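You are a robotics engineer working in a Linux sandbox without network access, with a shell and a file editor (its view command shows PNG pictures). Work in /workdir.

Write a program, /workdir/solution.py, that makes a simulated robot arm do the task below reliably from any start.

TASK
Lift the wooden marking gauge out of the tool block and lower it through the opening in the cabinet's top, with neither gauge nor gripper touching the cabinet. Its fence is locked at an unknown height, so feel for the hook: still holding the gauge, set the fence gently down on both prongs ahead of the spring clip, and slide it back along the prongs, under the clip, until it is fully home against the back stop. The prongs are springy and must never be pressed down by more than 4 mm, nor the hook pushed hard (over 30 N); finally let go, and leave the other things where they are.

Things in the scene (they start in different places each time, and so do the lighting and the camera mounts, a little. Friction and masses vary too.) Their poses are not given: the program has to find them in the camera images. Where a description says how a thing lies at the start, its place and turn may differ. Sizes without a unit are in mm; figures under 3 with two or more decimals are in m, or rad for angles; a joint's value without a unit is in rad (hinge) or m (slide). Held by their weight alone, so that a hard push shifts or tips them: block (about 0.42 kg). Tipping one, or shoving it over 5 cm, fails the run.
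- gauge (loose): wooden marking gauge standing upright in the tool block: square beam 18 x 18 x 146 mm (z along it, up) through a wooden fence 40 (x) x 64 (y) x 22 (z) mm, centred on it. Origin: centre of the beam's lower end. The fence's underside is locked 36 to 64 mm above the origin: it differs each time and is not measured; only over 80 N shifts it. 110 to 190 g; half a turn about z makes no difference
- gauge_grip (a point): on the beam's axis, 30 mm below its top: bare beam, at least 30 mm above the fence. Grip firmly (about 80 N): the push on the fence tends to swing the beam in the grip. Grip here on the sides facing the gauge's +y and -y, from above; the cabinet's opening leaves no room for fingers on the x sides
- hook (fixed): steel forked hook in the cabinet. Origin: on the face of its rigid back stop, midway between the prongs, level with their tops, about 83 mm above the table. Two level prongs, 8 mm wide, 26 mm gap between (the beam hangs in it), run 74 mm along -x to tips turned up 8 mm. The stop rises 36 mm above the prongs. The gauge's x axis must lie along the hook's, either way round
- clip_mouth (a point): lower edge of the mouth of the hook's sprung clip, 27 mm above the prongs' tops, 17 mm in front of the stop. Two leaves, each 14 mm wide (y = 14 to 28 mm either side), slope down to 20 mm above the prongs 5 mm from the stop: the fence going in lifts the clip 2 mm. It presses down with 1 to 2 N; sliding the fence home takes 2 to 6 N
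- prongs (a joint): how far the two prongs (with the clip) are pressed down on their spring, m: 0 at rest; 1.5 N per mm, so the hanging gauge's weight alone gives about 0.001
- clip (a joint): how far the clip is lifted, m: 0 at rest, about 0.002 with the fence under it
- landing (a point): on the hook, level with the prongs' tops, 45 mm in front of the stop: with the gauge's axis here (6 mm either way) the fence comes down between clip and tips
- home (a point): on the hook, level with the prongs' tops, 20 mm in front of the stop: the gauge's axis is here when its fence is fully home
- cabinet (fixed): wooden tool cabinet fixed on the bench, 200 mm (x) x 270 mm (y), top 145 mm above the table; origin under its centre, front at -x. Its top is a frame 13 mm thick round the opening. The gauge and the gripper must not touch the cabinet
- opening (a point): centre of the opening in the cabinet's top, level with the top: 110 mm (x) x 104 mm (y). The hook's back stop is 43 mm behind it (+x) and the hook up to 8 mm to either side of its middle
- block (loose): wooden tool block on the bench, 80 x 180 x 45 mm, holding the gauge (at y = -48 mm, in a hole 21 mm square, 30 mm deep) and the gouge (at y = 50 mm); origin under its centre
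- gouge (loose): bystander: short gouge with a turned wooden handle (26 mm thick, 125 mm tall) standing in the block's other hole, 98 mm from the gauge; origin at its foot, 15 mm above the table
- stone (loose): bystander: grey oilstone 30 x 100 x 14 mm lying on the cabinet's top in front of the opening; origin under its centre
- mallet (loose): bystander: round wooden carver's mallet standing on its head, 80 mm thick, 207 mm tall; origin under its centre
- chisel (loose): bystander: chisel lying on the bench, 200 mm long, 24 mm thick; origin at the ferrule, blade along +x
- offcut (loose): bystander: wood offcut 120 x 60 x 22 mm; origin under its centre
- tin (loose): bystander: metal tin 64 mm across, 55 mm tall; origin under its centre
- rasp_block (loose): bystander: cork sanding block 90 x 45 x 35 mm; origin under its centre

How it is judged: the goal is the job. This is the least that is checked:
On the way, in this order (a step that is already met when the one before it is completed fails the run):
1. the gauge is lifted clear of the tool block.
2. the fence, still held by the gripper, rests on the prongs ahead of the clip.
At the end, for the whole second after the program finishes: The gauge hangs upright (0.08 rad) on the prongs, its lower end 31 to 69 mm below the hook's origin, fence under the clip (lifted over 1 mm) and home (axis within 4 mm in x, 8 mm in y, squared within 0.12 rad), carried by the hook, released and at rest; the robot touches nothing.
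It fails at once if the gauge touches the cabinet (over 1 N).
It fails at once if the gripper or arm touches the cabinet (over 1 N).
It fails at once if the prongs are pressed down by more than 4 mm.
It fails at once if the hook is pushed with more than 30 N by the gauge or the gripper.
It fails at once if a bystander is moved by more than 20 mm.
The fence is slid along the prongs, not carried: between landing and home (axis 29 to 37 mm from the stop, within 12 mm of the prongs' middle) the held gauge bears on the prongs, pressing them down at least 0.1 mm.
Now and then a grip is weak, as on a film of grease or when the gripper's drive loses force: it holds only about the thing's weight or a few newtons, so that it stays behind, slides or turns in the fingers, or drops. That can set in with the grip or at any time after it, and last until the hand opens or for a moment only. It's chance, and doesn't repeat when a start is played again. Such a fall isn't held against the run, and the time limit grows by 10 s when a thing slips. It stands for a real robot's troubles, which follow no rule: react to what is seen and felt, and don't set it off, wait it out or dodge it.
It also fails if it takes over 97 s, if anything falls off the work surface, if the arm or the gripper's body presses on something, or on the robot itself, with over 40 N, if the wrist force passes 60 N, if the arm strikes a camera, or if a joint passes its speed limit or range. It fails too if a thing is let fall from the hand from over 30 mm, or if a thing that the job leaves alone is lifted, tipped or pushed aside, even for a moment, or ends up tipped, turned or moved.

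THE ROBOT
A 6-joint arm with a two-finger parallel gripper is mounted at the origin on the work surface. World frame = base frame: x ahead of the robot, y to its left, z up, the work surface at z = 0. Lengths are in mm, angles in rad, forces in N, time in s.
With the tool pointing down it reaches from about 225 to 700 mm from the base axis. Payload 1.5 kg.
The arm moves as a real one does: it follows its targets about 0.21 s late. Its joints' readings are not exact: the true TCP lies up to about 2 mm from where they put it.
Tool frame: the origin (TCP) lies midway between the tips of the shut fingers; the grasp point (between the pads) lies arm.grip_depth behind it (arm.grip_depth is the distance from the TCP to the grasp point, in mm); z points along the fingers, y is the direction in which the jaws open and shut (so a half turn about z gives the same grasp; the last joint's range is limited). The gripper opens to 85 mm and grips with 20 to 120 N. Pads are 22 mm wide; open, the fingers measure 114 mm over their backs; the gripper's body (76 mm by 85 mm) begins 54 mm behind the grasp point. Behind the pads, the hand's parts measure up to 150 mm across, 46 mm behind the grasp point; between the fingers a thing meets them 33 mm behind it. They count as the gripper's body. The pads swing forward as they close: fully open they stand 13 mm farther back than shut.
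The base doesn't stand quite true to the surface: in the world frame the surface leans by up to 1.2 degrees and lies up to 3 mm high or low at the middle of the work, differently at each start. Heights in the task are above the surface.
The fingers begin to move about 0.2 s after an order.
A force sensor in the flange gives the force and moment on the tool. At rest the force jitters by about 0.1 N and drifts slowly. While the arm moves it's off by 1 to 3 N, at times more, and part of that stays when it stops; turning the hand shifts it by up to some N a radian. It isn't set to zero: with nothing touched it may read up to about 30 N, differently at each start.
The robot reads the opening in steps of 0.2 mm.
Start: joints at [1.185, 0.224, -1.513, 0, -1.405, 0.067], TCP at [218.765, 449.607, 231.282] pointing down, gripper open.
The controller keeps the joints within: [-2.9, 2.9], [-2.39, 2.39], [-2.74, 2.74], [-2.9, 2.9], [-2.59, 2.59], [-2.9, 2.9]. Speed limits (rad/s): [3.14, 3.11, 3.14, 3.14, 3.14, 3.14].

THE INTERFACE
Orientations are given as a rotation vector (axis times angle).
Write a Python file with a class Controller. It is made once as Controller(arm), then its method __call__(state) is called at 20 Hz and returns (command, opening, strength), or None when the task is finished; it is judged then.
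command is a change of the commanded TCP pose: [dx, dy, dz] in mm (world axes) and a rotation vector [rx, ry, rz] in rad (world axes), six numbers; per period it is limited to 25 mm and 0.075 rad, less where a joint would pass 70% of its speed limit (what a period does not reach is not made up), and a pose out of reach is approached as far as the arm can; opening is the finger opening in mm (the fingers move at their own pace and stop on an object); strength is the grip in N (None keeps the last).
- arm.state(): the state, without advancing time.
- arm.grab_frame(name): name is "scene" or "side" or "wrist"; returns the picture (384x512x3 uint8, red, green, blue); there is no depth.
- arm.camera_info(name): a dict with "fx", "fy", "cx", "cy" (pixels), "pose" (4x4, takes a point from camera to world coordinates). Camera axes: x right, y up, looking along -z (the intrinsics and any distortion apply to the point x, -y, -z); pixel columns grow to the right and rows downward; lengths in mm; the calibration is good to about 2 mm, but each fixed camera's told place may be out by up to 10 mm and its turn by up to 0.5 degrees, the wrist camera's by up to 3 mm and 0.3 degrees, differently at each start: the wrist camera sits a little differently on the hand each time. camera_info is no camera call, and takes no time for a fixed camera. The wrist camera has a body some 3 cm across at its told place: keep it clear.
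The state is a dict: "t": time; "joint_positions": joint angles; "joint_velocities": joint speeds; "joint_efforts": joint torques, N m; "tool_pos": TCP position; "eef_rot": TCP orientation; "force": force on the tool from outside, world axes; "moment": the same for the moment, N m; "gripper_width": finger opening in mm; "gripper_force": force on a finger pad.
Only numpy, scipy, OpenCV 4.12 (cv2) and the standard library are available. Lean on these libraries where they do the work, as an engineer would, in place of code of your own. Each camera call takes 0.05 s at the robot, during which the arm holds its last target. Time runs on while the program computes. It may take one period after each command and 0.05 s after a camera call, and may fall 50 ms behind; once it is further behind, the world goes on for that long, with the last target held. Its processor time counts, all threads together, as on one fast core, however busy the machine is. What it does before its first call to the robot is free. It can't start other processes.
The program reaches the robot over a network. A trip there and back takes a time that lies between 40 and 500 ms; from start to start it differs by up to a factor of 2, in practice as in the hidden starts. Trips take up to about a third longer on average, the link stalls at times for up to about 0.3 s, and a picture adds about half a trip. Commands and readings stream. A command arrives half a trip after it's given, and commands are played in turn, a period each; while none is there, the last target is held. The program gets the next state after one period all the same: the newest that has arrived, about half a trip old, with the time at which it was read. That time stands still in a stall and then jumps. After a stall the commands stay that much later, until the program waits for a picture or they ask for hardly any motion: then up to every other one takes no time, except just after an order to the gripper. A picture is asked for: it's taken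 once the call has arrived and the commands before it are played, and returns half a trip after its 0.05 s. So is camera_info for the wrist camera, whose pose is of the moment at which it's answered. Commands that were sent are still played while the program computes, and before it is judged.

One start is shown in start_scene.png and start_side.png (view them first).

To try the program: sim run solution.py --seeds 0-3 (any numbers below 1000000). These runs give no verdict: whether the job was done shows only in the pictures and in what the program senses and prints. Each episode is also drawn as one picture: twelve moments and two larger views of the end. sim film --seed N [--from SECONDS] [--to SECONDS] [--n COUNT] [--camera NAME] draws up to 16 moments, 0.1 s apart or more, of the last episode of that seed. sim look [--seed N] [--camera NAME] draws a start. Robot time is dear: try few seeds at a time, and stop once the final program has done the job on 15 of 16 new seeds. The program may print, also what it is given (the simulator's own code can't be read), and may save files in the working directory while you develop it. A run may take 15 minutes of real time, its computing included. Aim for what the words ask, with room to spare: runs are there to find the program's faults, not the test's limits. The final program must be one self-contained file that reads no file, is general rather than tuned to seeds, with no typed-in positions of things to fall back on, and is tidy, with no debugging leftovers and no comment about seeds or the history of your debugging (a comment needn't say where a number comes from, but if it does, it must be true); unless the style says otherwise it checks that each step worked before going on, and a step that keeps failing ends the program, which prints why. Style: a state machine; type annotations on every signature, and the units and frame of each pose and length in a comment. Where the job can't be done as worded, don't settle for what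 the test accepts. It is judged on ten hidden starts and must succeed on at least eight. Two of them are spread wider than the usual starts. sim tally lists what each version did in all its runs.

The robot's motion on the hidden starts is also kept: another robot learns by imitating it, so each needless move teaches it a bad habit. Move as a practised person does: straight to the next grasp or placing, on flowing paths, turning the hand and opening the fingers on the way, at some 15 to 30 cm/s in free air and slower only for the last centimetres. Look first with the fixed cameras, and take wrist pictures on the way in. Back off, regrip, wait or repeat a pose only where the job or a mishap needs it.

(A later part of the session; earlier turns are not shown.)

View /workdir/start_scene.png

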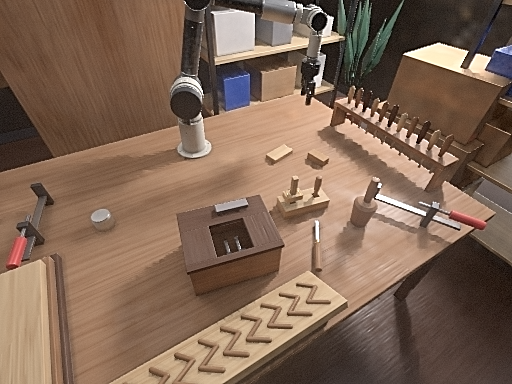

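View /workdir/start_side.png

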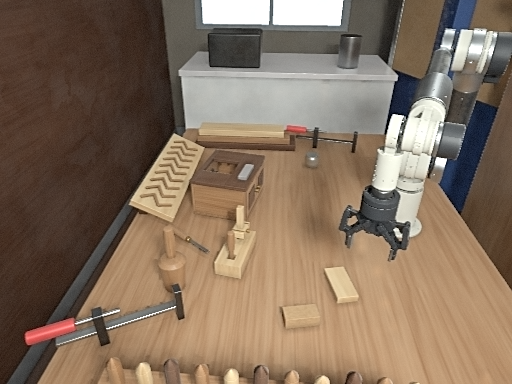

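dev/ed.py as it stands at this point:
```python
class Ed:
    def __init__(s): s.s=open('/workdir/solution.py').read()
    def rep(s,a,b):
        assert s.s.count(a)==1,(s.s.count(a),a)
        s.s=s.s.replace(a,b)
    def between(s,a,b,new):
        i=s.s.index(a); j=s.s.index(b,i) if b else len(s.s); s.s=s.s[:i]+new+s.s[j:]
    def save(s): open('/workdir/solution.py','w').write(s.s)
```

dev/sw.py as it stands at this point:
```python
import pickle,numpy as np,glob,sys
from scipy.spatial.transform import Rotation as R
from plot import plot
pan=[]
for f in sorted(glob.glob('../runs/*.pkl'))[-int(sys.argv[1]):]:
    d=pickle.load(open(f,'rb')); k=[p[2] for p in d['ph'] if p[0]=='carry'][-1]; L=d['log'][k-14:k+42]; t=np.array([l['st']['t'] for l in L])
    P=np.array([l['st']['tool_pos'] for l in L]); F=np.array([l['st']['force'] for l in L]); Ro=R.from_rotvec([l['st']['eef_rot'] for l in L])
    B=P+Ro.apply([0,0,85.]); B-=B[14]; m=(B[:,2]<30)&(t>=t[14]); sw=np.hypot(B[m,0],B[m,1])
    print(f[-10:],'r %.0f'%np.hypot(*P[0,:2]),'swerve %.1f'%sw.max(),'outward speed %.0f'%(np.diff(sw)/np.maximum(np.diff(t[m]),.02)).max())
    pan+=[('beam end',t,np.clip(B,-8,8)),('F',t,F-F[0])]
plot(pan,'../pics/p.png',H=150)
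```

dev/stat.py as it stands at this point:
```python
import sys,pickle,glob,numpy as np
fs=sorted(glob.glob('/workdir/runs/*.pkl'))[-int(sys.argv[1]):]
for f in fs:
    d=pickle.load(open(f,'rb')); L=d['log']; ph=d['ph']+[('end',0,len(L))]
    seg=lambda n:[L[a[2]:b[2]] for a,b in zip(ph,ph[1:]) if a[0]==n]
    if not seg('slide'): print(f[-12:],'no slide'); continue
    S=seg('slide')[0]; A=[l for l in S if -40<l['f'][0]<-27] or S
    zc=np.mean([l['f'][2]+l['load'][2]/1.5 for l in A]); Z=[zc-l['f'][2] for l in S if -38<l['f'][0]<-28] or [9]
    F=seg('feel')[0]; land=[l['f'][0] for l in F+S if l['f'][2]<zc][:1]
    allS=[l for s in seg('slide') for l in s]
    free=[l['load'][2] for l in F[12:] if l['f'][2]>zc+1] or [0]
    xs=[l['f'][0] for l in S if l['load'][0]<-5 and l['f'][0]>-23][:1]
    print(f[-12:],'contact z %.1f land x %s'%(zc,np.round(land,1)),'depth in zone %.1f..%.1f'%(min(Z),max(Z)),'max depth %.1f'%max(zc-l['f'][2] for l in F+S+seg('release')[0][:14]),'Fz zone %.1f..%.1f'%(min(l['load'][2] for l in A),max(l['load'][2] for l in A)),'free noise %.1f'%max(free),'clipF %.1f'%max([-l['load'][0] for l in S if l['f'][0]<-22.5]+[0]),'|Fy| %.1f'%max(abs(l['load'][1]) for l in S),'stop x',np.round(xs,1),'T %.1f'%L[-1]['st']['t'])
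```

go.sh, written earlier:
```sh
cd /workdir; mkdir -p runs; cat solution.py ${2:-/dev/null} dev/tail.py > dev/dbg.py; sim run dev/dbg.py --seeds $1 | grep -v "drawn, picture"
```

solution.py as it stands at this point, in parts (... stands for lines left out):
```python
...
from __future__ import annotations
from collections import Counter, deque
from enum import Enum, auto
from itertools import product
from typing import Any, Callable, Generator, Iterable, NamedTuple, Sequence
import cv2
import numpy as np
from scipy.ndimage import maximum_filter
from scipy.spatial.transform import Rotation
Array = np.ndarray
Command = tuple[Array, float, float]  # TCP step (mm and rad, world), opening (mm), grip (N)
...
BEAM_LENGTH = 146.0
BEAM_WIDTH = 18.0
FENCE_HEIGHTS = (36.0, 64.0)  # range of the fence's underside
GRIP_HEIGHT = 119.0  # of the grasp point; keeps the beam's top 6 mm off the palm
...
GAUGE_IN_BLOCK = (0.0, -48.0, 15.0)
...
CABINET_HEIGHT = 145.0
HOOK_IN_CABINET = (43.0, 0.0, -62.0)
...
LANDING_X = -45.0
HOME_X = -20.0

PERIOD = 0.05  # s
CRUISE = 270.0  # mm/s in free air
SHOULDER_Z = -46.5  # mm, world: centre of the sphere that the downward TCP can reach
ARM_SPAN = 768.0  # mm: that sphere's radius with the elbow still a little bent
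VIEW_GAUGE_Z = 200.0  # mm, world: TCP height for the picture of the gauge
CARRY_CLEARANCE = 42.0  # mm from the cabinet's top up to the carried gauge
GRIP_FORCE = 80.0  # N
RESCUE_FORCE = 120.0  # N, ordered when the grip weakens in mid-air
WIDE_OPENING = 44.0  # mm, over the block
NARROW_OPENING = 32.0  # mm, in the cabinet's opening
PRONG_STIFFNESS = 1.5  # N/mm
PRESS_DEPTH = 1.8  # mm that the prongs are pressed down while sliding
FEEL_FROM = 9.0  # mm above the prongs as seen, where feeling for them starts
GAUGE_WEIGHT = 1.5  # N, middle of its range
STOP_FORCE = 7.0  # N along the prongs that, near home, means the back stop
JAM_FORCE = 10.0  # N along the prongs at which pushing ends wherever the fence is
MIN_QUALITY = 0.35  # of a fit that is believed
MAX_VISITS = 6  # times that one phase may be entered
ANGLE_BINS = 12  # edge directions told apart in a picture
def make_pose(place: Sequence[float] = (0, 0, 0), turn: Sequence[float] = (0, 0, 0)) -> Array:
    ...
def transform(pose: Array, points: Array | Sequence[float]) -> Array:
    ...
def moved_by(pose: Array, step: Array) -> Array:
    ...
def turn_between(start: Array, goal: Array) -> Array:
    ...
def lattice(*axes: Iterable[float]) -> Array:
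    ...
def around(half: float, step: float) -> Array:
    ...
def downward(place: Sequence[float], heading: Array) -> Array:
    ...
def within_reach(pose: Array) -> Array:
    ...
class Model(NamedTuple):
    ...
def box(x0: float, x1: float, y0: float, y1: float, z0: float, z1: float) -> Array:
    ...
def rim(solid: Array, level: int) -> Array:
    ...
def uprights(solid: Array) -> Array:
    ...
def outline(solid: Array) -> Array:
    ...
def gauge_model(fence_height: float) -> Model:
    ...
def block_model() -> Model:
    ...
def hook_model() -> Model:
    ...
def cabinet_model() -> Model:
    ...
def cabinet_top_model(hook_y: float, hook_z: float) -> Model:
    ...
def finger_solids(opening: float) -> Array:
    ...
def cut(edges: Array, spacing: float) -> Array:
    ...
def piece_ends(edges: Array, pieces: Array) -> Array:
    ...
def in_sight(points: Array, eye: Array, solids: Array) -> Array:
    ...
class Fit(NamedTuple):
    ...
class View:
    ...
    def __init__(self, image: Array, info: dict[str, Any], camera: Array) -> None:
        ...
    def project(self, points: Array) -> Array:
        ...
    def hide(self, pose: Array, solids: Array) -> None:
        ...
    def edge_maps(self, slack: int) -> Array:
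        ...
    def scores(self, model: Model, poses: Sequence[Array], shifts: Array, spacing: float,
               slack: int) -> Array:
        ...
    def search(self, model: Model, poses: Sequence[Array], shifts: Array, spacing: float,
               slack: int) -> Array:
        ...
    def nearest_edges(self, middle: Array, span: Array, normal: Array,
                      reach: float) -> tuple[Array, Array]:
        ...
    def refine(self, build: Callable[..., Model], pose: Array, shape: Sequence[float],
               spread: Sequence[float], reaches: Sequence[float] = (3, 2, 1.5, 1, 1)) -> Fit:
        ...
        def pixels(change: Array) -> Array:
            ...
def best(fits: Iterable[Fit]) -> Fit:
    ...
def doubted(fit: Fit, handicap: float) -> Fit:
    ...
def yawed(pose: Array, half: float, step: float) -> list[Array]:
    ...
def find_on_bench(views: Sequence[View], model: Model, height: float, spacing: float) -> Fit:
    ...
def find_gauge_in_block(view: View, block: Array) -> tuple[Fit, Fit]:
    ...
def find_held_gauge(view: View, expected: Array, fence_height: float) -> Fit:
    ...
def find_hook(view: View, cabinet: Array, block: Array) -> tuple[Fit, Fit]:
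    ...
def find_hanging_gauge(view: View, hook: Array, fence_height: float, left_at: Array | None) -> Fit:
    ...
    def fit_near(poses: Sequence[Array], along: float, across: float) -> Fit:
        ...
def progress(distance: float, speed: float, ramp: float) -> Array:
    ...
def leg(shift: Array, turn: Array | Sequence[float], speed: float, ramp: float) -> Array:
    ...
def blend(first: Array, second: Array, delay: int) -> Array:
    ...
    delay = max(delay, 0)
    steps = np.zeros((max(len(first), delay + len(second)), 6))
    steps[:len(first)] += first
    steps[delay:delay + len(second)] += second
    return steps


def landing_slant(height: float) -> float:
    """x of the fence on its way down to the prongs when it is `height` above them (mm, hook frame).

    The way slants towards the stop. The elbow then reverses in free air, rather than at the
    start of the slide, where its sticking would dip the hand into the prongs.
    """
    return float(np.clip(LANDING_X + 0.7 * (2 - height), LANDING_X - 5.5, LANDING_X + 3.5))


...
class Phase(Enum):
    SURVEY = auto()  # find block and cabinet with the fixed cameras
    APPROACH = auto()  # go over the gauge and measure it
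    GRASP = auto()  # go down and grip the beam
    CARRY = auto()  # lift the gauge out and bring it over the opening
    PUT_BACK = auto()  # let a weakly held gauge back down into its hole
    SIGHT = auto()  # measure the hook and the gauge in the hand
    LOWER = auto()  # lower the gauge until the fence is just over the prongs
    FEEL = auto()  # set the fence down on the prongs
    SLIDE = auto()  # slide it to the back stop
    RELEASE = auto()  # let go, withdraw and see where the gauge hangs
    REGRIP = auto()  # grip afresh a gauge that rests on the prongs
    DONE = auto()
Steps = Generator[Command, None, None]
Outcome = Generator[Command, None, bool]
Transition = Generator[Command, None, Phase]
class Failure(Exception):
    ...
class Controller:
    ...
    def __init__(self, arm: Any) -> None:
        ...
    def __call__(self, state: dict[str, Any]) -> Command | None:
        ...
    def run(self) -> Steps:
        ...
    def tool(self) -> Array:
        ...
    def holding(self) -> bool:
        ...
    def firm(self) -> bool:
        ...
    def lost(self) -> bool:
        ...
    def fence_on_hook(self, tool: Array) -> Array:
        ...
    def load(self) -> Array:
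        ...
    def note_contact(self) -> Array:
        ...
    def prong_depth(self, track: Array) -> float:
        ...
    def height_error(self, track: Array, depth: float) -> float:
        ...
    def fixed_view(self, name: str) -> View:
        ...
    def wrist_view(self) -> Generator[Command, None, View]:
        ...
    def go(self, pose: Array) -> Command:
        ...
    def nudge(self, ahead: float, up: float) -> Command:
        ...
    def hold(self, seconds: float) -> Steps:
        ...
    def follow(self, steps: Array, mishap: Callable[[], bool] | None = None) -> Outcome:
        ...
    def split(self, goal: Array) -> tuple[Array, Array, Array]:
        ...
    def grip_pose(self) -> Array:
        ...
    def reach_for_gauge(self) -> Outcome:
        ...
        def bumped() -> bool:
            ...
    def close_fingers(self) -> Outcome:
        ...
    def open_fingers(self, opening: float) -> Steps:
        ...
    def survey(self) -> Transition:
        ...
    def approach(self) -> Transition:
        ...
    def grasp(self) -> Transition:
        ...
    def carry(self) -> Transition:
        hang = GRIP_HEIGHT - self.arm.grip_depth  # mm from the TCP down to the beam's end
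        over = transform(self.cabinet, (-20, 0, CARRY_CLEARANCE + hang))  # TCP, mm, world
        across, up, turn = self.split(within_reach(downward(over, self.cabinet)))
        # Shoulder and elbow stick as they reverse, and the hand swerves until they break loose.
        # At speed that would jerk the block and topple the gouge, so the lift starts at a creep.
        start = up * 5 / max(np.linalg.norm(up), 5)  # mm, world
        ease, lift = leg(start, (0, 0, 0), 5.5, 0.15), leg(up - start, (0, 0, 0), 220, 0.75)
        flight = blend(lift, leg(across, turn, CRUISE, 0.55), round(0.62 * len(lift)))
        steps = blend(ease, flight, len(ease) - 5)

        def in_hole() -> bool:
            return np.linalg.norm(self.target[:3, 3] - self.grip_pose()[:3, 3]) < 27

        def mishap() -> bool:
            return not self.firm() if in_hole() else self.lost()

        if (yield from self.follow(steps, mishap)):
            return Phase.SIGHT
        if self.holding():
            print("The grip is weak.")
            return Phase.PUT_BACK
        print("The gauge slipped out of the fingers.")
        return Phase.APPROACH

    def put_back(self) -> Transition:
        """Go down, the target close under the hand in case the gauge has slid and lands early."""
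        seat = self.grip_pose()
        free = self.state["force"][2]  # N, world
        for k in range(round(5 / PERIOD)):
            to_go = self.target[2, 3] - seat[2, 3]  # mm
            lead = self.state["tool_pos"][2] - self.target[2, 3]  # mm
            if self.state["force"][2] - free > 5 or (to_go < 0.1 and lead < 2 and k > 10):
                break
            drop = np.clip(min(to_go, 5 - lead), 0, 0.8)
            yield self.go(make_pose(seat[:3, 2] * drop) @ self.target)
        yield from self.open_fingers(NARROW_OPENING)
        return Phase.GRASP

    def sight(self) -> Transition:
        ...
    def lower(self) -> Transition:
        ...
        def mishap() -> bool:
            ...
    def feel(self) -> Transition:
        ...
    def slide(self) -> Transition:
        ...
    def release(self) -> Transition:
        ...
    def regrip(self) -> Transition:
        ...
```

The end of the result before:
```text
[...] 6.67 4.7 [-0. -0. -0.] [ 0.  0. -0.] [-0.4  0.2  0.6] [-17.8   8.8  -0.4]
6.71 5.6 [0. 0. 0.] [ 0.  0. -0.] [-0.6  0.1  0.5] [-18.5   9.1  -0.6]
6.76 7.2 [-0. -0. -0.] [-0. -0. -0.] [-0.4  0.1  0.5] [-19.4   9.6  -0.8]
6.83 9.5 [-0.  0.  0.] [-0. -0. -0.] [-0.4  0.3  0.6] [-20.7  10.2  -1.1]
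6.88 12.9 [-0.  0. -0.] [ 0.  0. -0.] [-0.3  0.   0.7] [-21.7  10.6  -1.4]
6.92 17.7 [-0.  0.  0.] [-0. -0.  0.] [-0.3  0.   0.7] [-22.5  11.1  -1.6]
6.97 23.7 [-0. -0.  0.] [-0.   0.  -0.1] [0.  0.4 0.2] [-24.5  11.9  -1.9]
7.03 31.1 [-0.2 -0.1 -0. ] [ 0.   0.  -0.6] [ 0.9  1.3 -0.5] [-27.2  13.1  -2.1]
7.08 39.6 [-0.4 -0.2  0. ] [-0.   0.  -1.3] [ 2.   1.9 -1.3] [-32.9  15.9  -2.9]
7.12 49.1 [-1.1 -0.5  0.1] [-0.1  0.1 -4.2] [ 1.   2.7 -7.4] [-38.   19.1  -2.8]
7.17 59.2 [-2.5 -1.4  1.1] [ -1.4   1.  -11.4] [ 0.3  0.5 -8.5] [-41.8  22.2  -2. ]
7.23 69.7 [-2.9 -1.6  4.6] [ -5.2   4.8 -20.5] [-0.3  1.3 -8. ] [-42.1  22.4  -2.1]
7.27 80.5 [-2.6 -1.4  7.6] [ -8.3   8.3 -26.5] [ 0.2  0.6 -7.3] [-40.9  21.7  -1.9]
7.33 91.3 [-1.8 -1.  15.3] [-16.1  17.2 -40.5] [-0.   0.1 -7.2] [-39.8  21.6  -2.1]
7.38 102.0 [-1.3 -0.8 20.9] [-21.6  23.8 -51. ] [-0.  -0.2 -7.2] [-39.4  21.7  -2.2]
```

```bash
cd /workdir/dev; python3 - <<'E'
from ed import Ed
e=Ed()
e.rep("start = up * 5 / max(np.linalg.norm(up), 5)","start = up * 13 / max(np.linalg.norm(up), 13)")
e.rep("leg(start, (0, 0, 0), 5.5, 0.15)","leg(start, (0, 0, 0), 12, 0.1)")
e.rep("len(ease) - 5)","len(ease) - 4)")
e.save()
E
bash go.sh 11-11 | grep -E "seed|survey|grip|Done|Stop|home"; bash go.sh 3-3| grep -E "seed|survey|grip|Done|Stop|home"; python3 sw.py 2;  python3 stat.py 2; sim tally | tail -3
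```

View /workdir/pics/p.png

```text
seed 11: ran (26.08 s, 1.06 s of it while the program computed)
    Done: the gauge hangs at home on the hook.
    survey@0.0 approach@1.3 grasp@4.0 carry@6.5 sight@11.0 lower@12.1 feel@13.9 slide@17.9 release@22.4
seed 3: ran (31.59 s, 0.97 s of it while the program computed)
    The grip has weakened in mid-air.
    Done: the gauge hangs at home on the hook.
    survey@0.0 approach@1.4 grasp@3.8 carry@6.3 sight@10.9 lower@12.1 feel@13.9 regrip@20.5 slide@22.3 release@27.7
113386.pkl r 425 swerve 3.9 outward speed 27
099511.pkl r 458 swerve 3.6 outward speed 21
33113386.pkl contact z 0.9 land x [-44.4] depth in zone 1.9..2.4 max depth 2.4 Fz zone 2.6..3.8 free noise 0.3 clipF 3.5 |Fy| 1.1 stop x [-19.4] T 24.2
66099511.pkl contact z 1.1 land x [-44.4] depth in zone 1.6..1.9 max depth 2.0 Fz zone 2.0..3.1 free noise 0.9 clipF 2.6 |Fy| 0.9 stop x [-19.3] T 29.6
version 18, dev/dbg.py: 2 runs, on seeds 11,112; peak wrist force 12 N, highest fall 0 mm, largest shift of a thing to be left alone 4 mm
version 19, dev/dbg.py: 2 runs, on seeds 3,11; peak wrist force 11 N, highest fall 0 mm, largest shift of a thing to be left alone 4 mm
The program as it stands hasn't run.
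```

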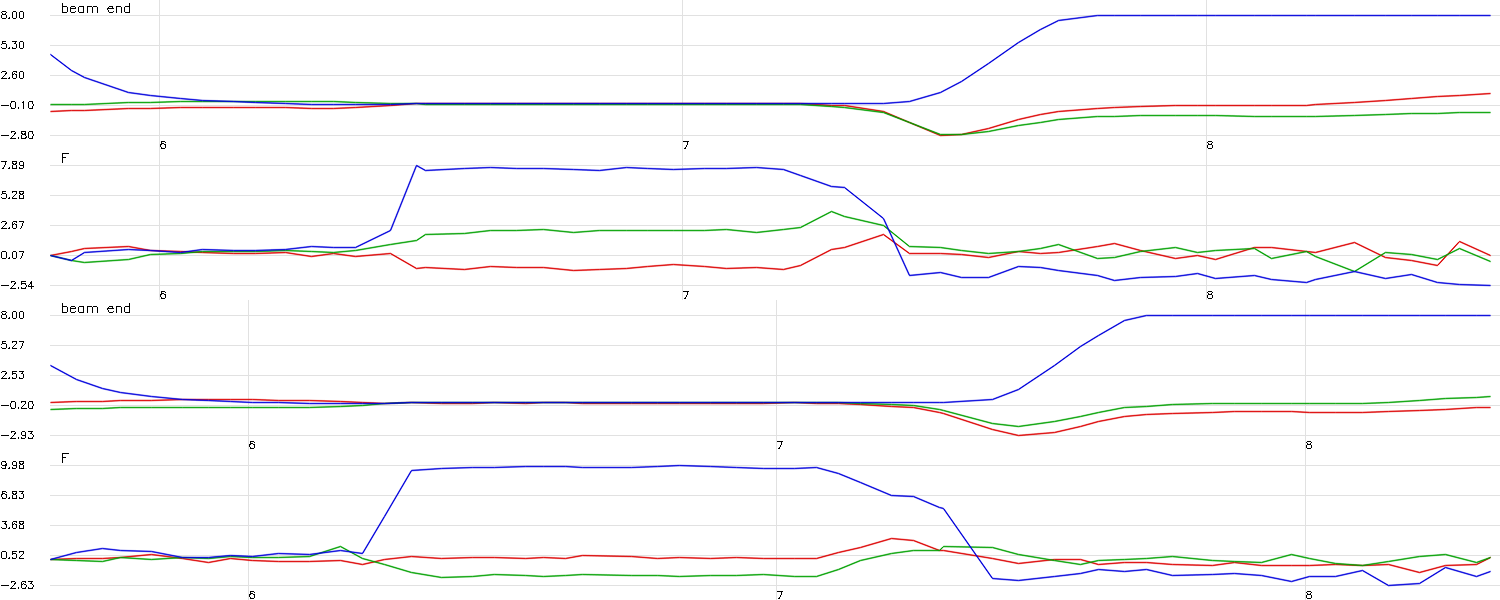

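```bash
cd /workdir/dev; cp ../solution.py v3.py; python3 - <<'E'
from ed import Ed
e=Ed()
e.between("        # Shoulder and elbow stick as they reverse","        def in_hole",'''        ease = ease_out(self.target[:3, 3], up)
        lift = leg(up - ease[:, :3].sum(0), (0, 0, 0), 220, 0.75)
        flight = blend(lift, leg(across, turn, CRUISE, 0.55), round(0.62 * len(lift)))
        steps = blend(ease, flight, len(ease) - 4)

''')
e.rep('''def landing_slant(''','''def ease_out(place: Array, up: Array) -> Array:
    """The first steps of a lift along `up` from a TCP at `place` (both mm, world).

    Shoulder and elbow stick as they reverse while the wrist runs ahead, swinging the hand in
    towards the base. That would jerk the block and topple the gouge, so the lift starts at a
    creep with the wrist held back.
    """
    steps = leg(up * 13 / max(np.linalg.norm(up), 13), (0, 0, 0), 12, 0.1)
    outward = np.r_[place[:2], 0] / np.hypot(*place[:2])
    swing = 0.008 * np.sin(np.pi * np.linspace(0, 1, len(steps) + 1) ** 1.3) ** 2  # rad
    return steps + np.outer(np.diff(swing),
                            np.r_[outward * WRIST_TO_TCP, np.cross(outward, (0, 0, 1))])


def landing_slant(''')
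e.rep("VIEW_GAUGE_Z =","WRIST_TO_TCP = 300.0  # mm from the wrist's pitch axis\nVIEW_GAUGE_Z =")
e.save()
E
bash go.sh 11-11 | grep -E "seed|survey|grip|Done|Stop|home"; bash go.sh 4-4| grep -E "seed|survey|grip|Done|Stop|home"; python3 sw.py 2;  python3 stat.py 2; sim tally | tail -2
```

View /workdir/pics/p.png

```text
seed 11: ran (25.97 s, 0.97 s of it while the program computed)
    Done: the gauge hangs at home on the hook.
    survey@0.0 approach@1.2 grasp@3.7 carry@6.2 sight@10.7 lower@11.8 feel@13.5 slide@17.8 release@22.3
seed 4: ran (25.12 s, 0.93 s of it while the program computed)
    Done: the gauge hangs at home on the hook.
    survey@0.0 approach@1.1 grasp@4.0 carry@6.3 sight@10.1 lower@11.2 feel@13.2 slide@17.6 release@21.6
167677.pkl r 425 swerve 1.1 outward speed 13
703541.pkl r 709 swerve 1.6 outward speed 10
25167677.pkl contact z 1.2 land x [-44.4] depth in zone 1.9..2.4 max depth 2.4 Fz zone 2.6..4.0 free noise 1.7 clipF 3.3 |Fy| 1.1 stop x [-19.2] T 24.1
55703541.pkl contact z -0.8 land x [-43.] depth in zone 1.5..1.9 max depth 2.0 Fz zone 2.1..3.1 free noise 0.6 clipF 3.4 |Fy| 1.3 stop x [-20.6] T 23.3
version 20, dev/dbg.py: 2 runs, on seeds 4,11; peak wrist force 10 N, highest fall 0 mm, largest shift of a thing to be left alone 0 mm
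The program as it stands hasn't run.
```

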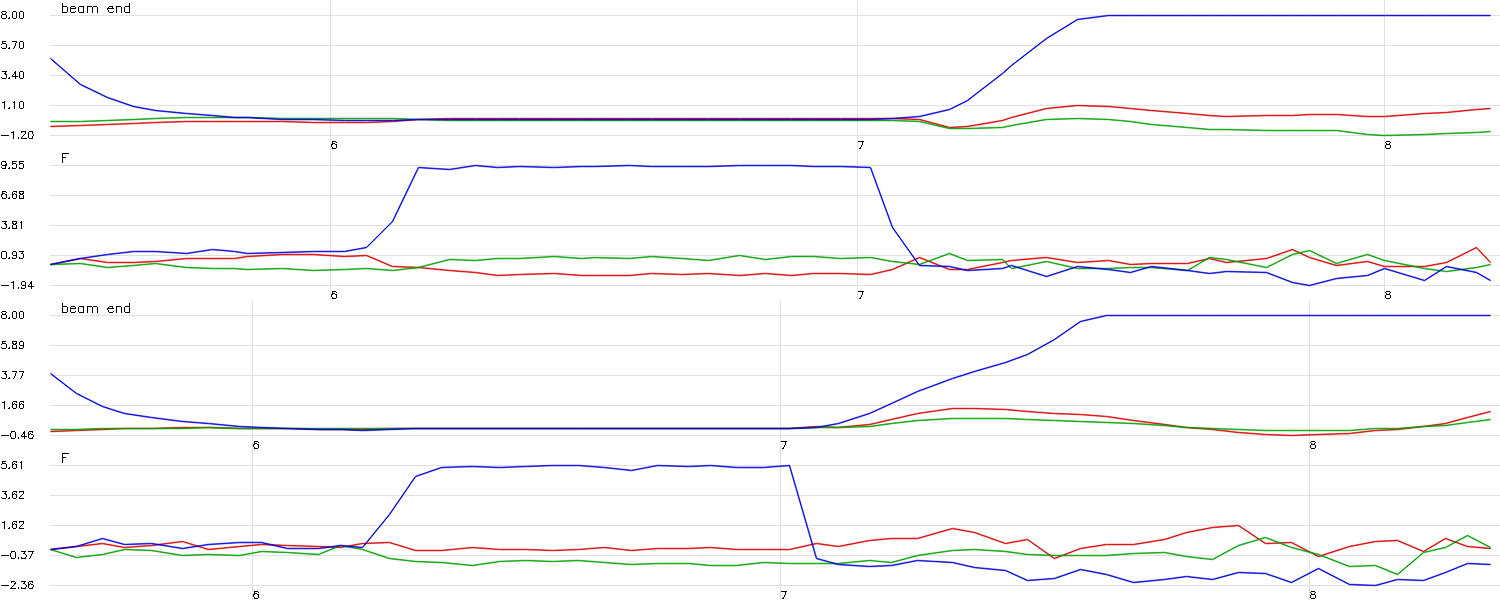

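```bash
cd /workdir/dev; python3 - <<'E'
from ed import Ed
e=Ed()
e.rep('''            drop = np.clip(min(to_go, 5 - lead), 0, 0.8)
            yield self.go(make_pose(seat[:3, 2] * drop) @ self.target)
''','''            share = min(np.clip(5 - lead, 0, 0.8) / max(to_go, 0.1), 1)
            way = np.r_[seat[:3, 3] - self.target[:3, 3], turn_between(self.target, seat)]
            yield self.go(moved_by(self.target, share * way))
''')
e.save()
E
cd ..; awk 'length>100{print FNR}' solution.py; python3 - <<'E'
import ast
t=ast.parse(open('/workdir/solution.py').read())
for n in ast.walk(t):
    if isinstance(n,ast.Lambda): print('lambda')
    if isinstance(n,ast.FunctionDef) and (n.returns is None or any(a.annotation is None and a.arg!='self' for a in n.args.args)): print('unannotated',n.name)
E
sim run solution.py --seeds 200-207 | grep -vE "drawn|printed"
```

```text
seed 200: ran (26.07 s, 1.1 s of it while the program computed)
  peaks (forces smoothed over 0.04 s; joint_speed as a share of its limit): {'wrist_N': 10.53, 'joint_speed': 0.18}
    Done: the gauge hangs at home on the hook.
seed 201: ran (32.94 s, 1.3 s of it while the program computed)
  peaks (forces smoothed over 0.04 s; joint_speed as a share of its limit): {'wrist_N': 16.23, 'joint_speed': 0.29}
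    The gauge met something on the way down.
    Done: the gauge hangs at home on the hook.
seed 202: ran (28.99 s, 1.06 s of it while the program computed)
  peaks (forces smoothed over 0.04 s; joint_speed as a share of its limit): {'wrist_N': 12.72, 'joint_speed': 0.22}
    The grip is weak.
    Done: the gauge hangs at home on the hook.
seed 203: ran (25.08 s, 1.0 s of it while the program computed)
  peaks (forces smoothed over 0.04 s; joint_speed as a share of its limit): {'wrist_N': 12.32, 'joint_speed': 0.17}
    Done: the gauge hangs at home on the hook.
seed 204: ran (28.67 s, 1.02 s of it while the program computed)
  peaks (forces smoothed over 0.04 s; joint_speed as a share of its limit): {'wrist_N': 11.18, 'joint_speed': 0.18}
    The grip is weak.
    Done: the gauge hangs at home on the hook.
seed 205: ran (24.39 s, 1.13 s of it while the program computed)
  peaks (forces smoothed over 0.04 s; joint_speed as a share of its limit): {'wrist_N': 10.38, 'joint_speed': 0.18}
    Done: the gauge hangs at home on the hook.
seed 206: ran (25.2 s, 0.9 s of it while the program computed)
  peaks (forces smoothed over 0.04 s; joint_speed as a share of its limit): {'wrist_N': 10.87, 'joint_speed': 0.19}
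    Done: the gauge hangs at home on the hook.
seed 207: ran (25.43 s, 1.05 s of it while the program computed)
  peaks (forces smoothed over 0.04 s; joint_speed as a share of its limit): {'wrist_N': 11.42, 'joint_speed': 0.22}
    Done: the gauge hangs at home on the hook.
8 run
```

```bash
cd /workdir; sim film --seed 201 --from 10 --to 17.5 --n 16 --camera wrist
```

```bash
cd /workdir; cp $(ls -t pics/part_*_201.png | head -1) pics/z.png; bash dev/go.sh 201-201
```

View /workdir/pics/z.png

```text
picture: /workdir/pics/part_8_201.png
```

```text
seed 201: ran (29.58 s, 0.97 s of it while the program computed)
  peaks (forces smoothed over 0.04 s; joint_speed as a share of its limit): {'wrist_N': 12.15, 'joint_speed': 0.29}
  printed:
      on_bench 0.22s [ 630. -248.  145.] [ 0.  0. -0.] [] q=0.58 |
      on_bench 0.18s [478. 128.   0.] [ 0.    0.   -0.42] [] q=0.55 |
    /workdir/runs/1799224082177420.pkl
      gauge_in_block 0.15s [472.8 122.5  -4.4] [ 0.013 -0.005 -0.464] [] q=0.55 | [450.7  79.7   9.9] [ 0.014 -0.002 -0.478] [34.9] q=0.57 |
    The grip has weakened in mid-air.
      held_gauge 0.14s [ 610.6 -245.3  188.8] [ 0.002 -0.002 -0.003] [34.8] q=0.60 |
      hook 0.23s [ 625.9 -262.5  134.5] [ 0.005 -0.003  0.03 ] [  0.3 -62. ] q=0.68 | [ 669.1 -260.6   72.7] [ 0.005 -0.003  0.03 ] [] q=0.78 |
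      hanging_gauge 0.10s [ 649.6 -260.5   38.5] [0.013 0.004 0.031] [34.9] q=0.60 |
    Done: the gauge hangs at home on the hook.
    survey@0.0 approach@1.1 grasp@3.9 carry@6.4 sight@10.1 lower@11.1 feel@12.9 regrip@18.4 slide@20.0 release@25.9
1 run
```

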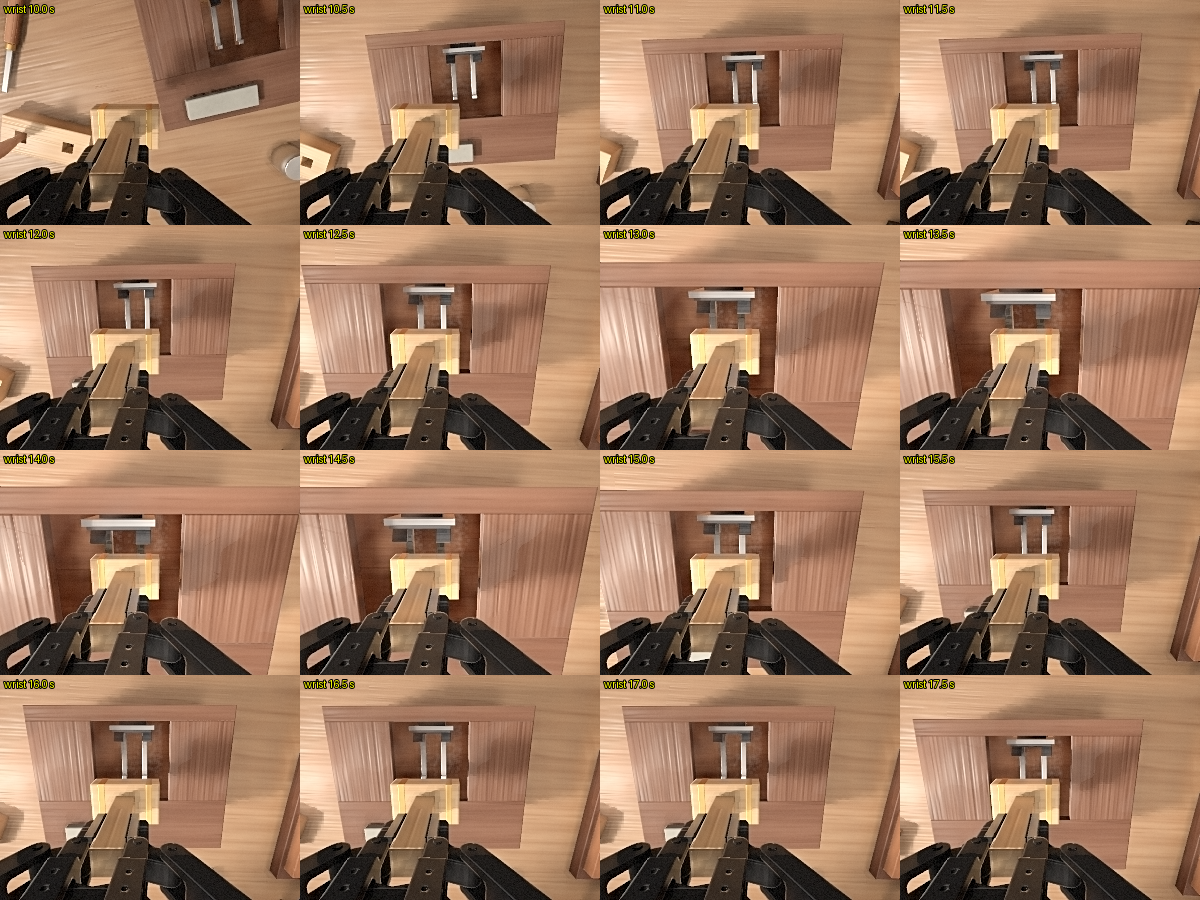

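```bash
cd /workdir/dev; cp ../pics/z.png ../pics/hit201.png; cat > lo.py <<'E'
import pickle,numpy as np,glob,sys; sys.path.insert(0,'/workdir')
from solution import *
np.set_printoptions(precision=1,suppress=True,linewidth=200)
fs=sorted(glob.glob('../runs/*.pkl'))
for f in fs:
    d=pickle.load(open(f,'rb')); k=[p[2] for p in d['ph'] if p[0]=='lower'][0]; L=d['log'][k:k+55]
    B=np.array([(np.linalg.inv(l['hook'])@make_pose(l['st']['tool_pos'],l['st']['eef_rot'])@l['git'])[:3,3] for l in L]); m=(B[:,2]<8)&(B[:,2]>-12)
    print(f[-10:],'r %.0f'%np.hypot(*L[0]['hook'][:2,3]),'start',B[0],'at prongs y',B[m,1].min().round(1),B[m,1].max().round(1),'x',B[m,0].min().round(1),B[m,0].max().round(1),'maxFz %.1f'%max(l['load'][2] for l in L[:45]), 'jaw %.1f'%L[1]['git'][1,3])
for l,b in zip(L,B): print(round(l['st']['t'],2),b,l['f'],l['fc'],l['load'])
E
python3 lo.py; cd ..; sim film --seed 201 --from 10.5 --to 14.25 --n 16 --camera wrist
```

```text
550430.pkl r 538 start [-69.    9.8 106.9] at prongs y -1.2 -0.7 x -44.7 -44.3 maxFz 1.6 jaw 1.1
550712.pkl r 709 start [-50.8   0.2 108.7] at prongs y -0.1 0.1 x -46.3 -45.8 maxFz 1.1 jaw -1.1
441923.pkl r 650 start [-54.7  14.1 112.2] at prongs y -0.1 -0.1 x -48.7 -48.5 maxFz 1.3 jaw 0.8
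456146.pkl r 519 start [-57.8   8.  110.5] at prongs y -0.8 -0.8 x -47.0 -46.7 maxFz 0.6 jaw 1.4
596597.pkl r 511 start [-50.7  16.6 110.3] at prongs y -0.1 -0.1 x -47.8 -47.7 maxFz 1.1 jaw 0.6
622955.pkl r 661 start [-68.1   7.3 111.5] at prongs y -1.3 -1.2 x -48.6 -48.3 maxFz 0.7 jaw 0.5
201373.pkl r 522 start [-62.2   1.1 102.6] at prongs y -0.1 0.1 x -50.4 -49.8 maxFz 1.1 jaw 1.1
486793.pkl r 609 start [-62.8  -1.3 106.3] at prongs y 0.2 0.4 x -50.5 -50.4 maxFz 0.9 jaw -0.6
586259.pkl r 542 start [-59.5  11.6 110.7] at prongs y -0.6 -0.5 x -50.9 -50.8 maxFz 0.9 jaw -0.4
625774.pkl r 707 start [-58.7   6.1 107.9] at prongs y 1.5 1.5 x -49.8 -49.0 maxFz 1.3 jaw 1.1
963121.pkl r 713 start [-67.2  30.  111.7] at prongs y -0.3 -0.3 x -50.2 -49.9 maxFz 1.6 jaw -1.3
048363.pkl r 579 start [-55.3  -6.3 109.6] at prongs y 1.1 1.5 x -49.9 -49.8 maxFz 1.6 jaw 1.2
840570.pkl r 606 start [-61.5  12.8 102.8] at prongs y 0.2 0.2 x -50.5 -50.5 maxFz 0.3 jaw 0.3
034830.pkl r 650 start [-64.   -1.9 107.9] at prongs y 0.3 0.4 x -50.5 -50.4 maxFz 0.2 jaw 2.0
798802.pkl r 613 start [-60.1   3.4 104. ] at prongs y 0.5 0.6 x -50.3 -50.2 maxFz 0.2 jaw 0.8
421788.pkl r 713 start [-68.6  30.8 112.3] at prongs y -0.3 -0.3 x -51.0 -49.9 maxFz 1.6 jaw -1.2
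639841.pkl r 579 start [-55.5  -5.3 109.6] at prongs y 1.0 1.5 x -49.9 -49.7 maxFz 1.8 jaw 1.5
666781.pkl r 606 start [-45.1  14.1  87.4] at prongs y -1.0 -0.9 x -45.5 -44.1 maxFz 0.5 jaw 0.2
505189.pkl r 650 start [-66.3   2.7 110.5] at prongs y -0.3 -0.3 x -50.3 -50.3 maxFz 1.8 jaw 1.7
650079.pkl r 650 start [-66.9   2.5 108.3] at prongs y -0.2 -0.2 x -49.9 -49.8 maxFz 2.2 jaw 1.8
292551.pkl r 672 start [-84.8  45.  114.5] at prongs y -1.2 -1.0 x -50.6 -50.5 maxFz 0.0 jaw -1.8
110739.pkl r 579 start [-55.1  -6.  111.2] at prongs y 0.3 0.7 x -49.4 -48.9 maxFz 1.3 jaw 1.4
353883.pkl r 570 start [-57.9  -3.6 108.6] at prongs y 0.6 0.7 x -49.9 -49.9 maxFz 1.0 jaw 1.6
113386.pkl r 579 start [-55.1  -5.3 112.2] at prongs y 0.5 0.8 x -49.5 -49.3 maxFz 0.8 jaw 1.3
099511.pkl r 650 start [-55.8   8.8 114. ] at prongs y -0.1 -0.0 x -50.4 -50.3 maxFz 1.0 jaw 0.7
167677.pkl r 579 start [-54.5  -5.9 111.3] at prongs y 0.5 0.9 x -49.6 -49.1 maxFz 1.2 jaw 1.4
703541.pkl r 660 start [-73.8   6.4 107. ] at prongs y -0.0 -0.0 x -49.9 -49.9 maxFz 0.8 jaw 0.8
177420.pkl r 718 start [-59.7  33.2 120.1] at prongs y -1.2 -0.9 x -51.3 -50.2 maxFz 1.3 jaw 0.5
10.43 [-59.7  33.2 120.1] [-57.8  15.6 149.4] [-57.8  15.5 149.4] [ 0.1 -1.5  0.5]
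11.15 [-58.   15.3 114.6] [-57.8  15.5 149.4] [-57.6  15.2 149.4] [ 0.1 -0.7  0.5]
11.22 [-58.1  15.1 114.5] [-57.9  15.4 149.3] [-57.2  14.3 149.3] [ 0.  -0.4  0.3]
11.27 [-58.1  15.1 114.4] [-57.9  15.3 149.2] [-56.5  12.8 148.9] [0.2 0.3 0.1]
11.32 [-58.1  15.  114.4] [-57.9  15.3 149.2] [-55.5  10.5 148.2] [ 0.3  0.1 -0.1]
11.36 [-58.1  15.  114.4] [-57.9  15.2 149.2] [-54.3   7.9 147. ] [ 0.3  0.1 -0.1]
11.41 [-58.1  15.  114.3] [-57.9  15.2 149.2] [-53.1   5.2 145.2] [ 0.2  0.2 -0.1]
11.46 [-58.   14.9 114.3] [-57.8  15.1 149.2] [-52.    3.  142.6] [0.1 0.4 0.1]
11.49 [-57.9  14.7 114.3] [-57.7  15.  149.2] [-51.3   1.4 139.3] [0.2 0.5 0.2]
11.56 [-57.8  14.1 114.4] [-57.6  14.4 149.2] [-50.9   0.6 135.2] [0.1 0.6 0.3]
11.62 [-57.5  13.1 114.3] [-57.3  13.3 149.1] [-50.8   0.2 130.3] [0.2 0.6 0.2]
11.67 [-56.9  11.5 114. ] [-56.7  11.7 148.9] [-50.7   0.1 124.8] [0.1 0.5 0.1]
11.72 [-55.9   8.9 113.3] [-55.8   9.2 148.1] [-50.7   0.1 118.7] [ 0.4  0.4 -0.1]
11.78 [-55.1   6.4 112.1] [-54.9   6.7 146.9] [-50.7   0.1 112.4] [0.6 0.4 0.2]
11.81 [-54.8   4.8 110.8] [-54.6   5.  145.7] [-50.7   0.1 105.8] [0.6 0.5 0.8]
11.87 [-55.1   3.  107.9] [-54.8   3.2 142.7] [-50.7   0.1  99.1] [0.4 0.4 1.3]
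11.92 [-54.7   2.  105.3] [-54.4   2.1 140.1] [-50.7   0.1  92.3] [-0.1  0.2  1.1]
11.97 [-52.    0.3 103.2] [-52.    0.5 138. ] [-50.7   0.1  85.6] [-0.  -0.   1.1]
12.02 [-50.5  -0.7  99.3] [-50.5  -0.5 134.1] [-50.6   0.1  78.9] [0.1 0.1 1.2]
12.07 [-50.5  -0.8  91.8] [-50.5  -0.7 126.6] [-50.6   0.1  72.2] [0.6 0.2 1.2]
12.11 [-50.8  -0.6  86.7] [-50.7  -0.6 121.6] [-50.6   0.1  65.4] [0.9 0.5 0.8]
12.17 [-51.4  -0.4  77.8] [-51.2  -0.4 112.6] [-50.6   0.1  58.7] [1.2 0.5 0.2]
12.21 [-51.7  -0.3  71.6] [-51.4  -0.4 106.4] [-50.6   0.   52.1] [1.1 0.3 0.1]
12.27 [-51.7  -0.3  63.6] [-51.5  -0.4  98.4] [-50.6   0.   45.8] [0.9 0.  0.2]
12.32 [-51.7  -0.4  56.1] [-51.4  -0.5  90.9] [-50.6   0.   39.8] [0.7 0.  0.6]
12.37 [-51.7  -0.5  50.7] [-51.4  -0.5  85.6] [-50.5   0.   34.2] [0.6 0.5 0.5]
12.41 [-51.7  -0.5  45.3] [-51.4  -0.6  80.1] [-50.5   0.   29.4] [0.7 0.7 0.7]
12.47 [-51.7  -0.6  37.6] [-51.5  -0.7  72.4] [-50.5   0.   25.2] [ 0.7 -0.1  0.4]
12.53 [-51.8  -0.7  30. ] [-51.5  -0.7  64.8] [-50.5   0.   21.9] [ 0.3 -0.3  0.2]
12.55 [-51.8  -0.7  26.9] [-51.5  -0.7  61.7] [-50.5   0.   19.3] [ 0.1 -0.7  0.1]
12.62 [-51.6  -0.8  18.9] [-51.4  -0.9  53.7] [-50.5   0.   17.4] [-0.1 -0.1  0.1]
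12.67 [-51.4  -1.   13.2] [-51.3  -1.   48. ] [-50.5   0.   16.2] [ 0.  -0.1  0.6]
12.72 [-51.3  -1.1   8. ] [-51.2  -1.1  42.8] [-50.5   0.   15.5] [-0.   0.2  0.6]
12.77 [-51.   -1.    3.2] [-51.  -1.  38.] [-50.5   0.   15.2] [0.1 0.1 0.4]
12.82 [-50.8  -0.9  -0.9] [-50.8  -0.9  33.9] [-50.5   0.   15. ] [-0.  -0.3  0.2]
12.87 [-50.6  -1.1  -4.3] [-50.6  -1.   30.5] [-50.5   0.   15. ] [-0.  -0.2  0.2]
12.9 [-50.4  -1.1  -6.3] [-50.5  -1.1  28.5] [-50.5   0.   15. ] [ 0.3 -0.4  0.2]
12.97 [-50.2  -1.2  -9.9] [-50.3  -1.2  25. ] [-50.5   0.   15. ] [ 0.6 -0.1  0.4]
13.02 [-50.3  -1.3 -12.4] [-50.4  -1.2  22.4] [-50.5   0.   15. ] [ 0.8 -0.2  0.5]
13.06 [-50.4  -1.2 -14.4] [-50.4  -1.2  20.4] [-50.5   0.   15. ] [ 0.7 -0.2  0.6]
13.12 [-50.5  -1.2 -16.5] [-50.6  -1.2  18.3] [-50.5   0.   15. ] [ 0.7 -0.3  0.3]
13.18 [-50.6  -1.2 -17.9] [-50.7  -1.2  16.9] [-50.5   0.   15.1] [ 0.8 -0.3 -0.1]
13.2 [-50.7  -1.2 -18.3] [-50.7  -1.1  16.5] [-50.5   0.   14.9] [ 0.8 -0.2 -0.5]
13.27 [-50.7  -1.2 -19. ] [-50.7  -1.1  15.8] [-50.5   0.   14.7] [ 0.7 -0.3 -0.4]
13.32 [-50.7  -1.2 -19.3] [-50.7  -1.1  15.5] [-50.5   0.   14.5] [ 0.7 -0.4 -0.2]
13.37 [-50.7  -1.2 -19.5] [-50.7  -1.1  15.3] [-50.5   0.   14.3] [ 0.6 -0.4  0.2]
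13.41 [-50.7  -1.2 -19.6] [-50.7  -1.1  15.2] [-50.5   0.   14.1] [ 0.5 -0.3  0.3]
13.46 [-50.7  -1.2 -19.7] [-50.7  -1.1  15.1] [-50.5   0.   13.9] [ 0.5 -0.2  0.5]
13.52 [-50.8  -1.1 -19.8] [-50.8  -1.1  15. ] [-50.5   0.   13.7] [ 0.5 -0.2  0.6]
13.57 [-50.8  -1.1 -19.9] [-50.8  -1.1  14.9] [-50.5   0.   13.7] [ 0.5 -0.2  0.7]
13.62 [-50.8  -1.1 -20.1] [-50.8  -1.1  14.8] [-50.5   0.   13.6] [ 0.4 -0.4  0.7]
13.67 [-50.8  -1.1 -20.2] [-50.8  -1.1  14.6] [-50.5   0.   13.6] [ 0.3 -0.4  0.9]
13.72 [-50.9  -1.1 -20.5] [-50.8  -1.1  14.4] [-50.5   0.   13.8] [-0.4 -0.7  1.7]
13.76 [-50.9  -1.1 -20.6] [-50.9  -1.1  14.2] [-50.5   0.   13.8] [-0.3 -0.7  1.8]
13.81 [-50.9  -1.1 -20.8] [-50.9  -1.1  14. ] [-50.5   0.   13.6] [-0.3 -0.5  1.5]
picture: /workdir/pics/part_9_201.png
```

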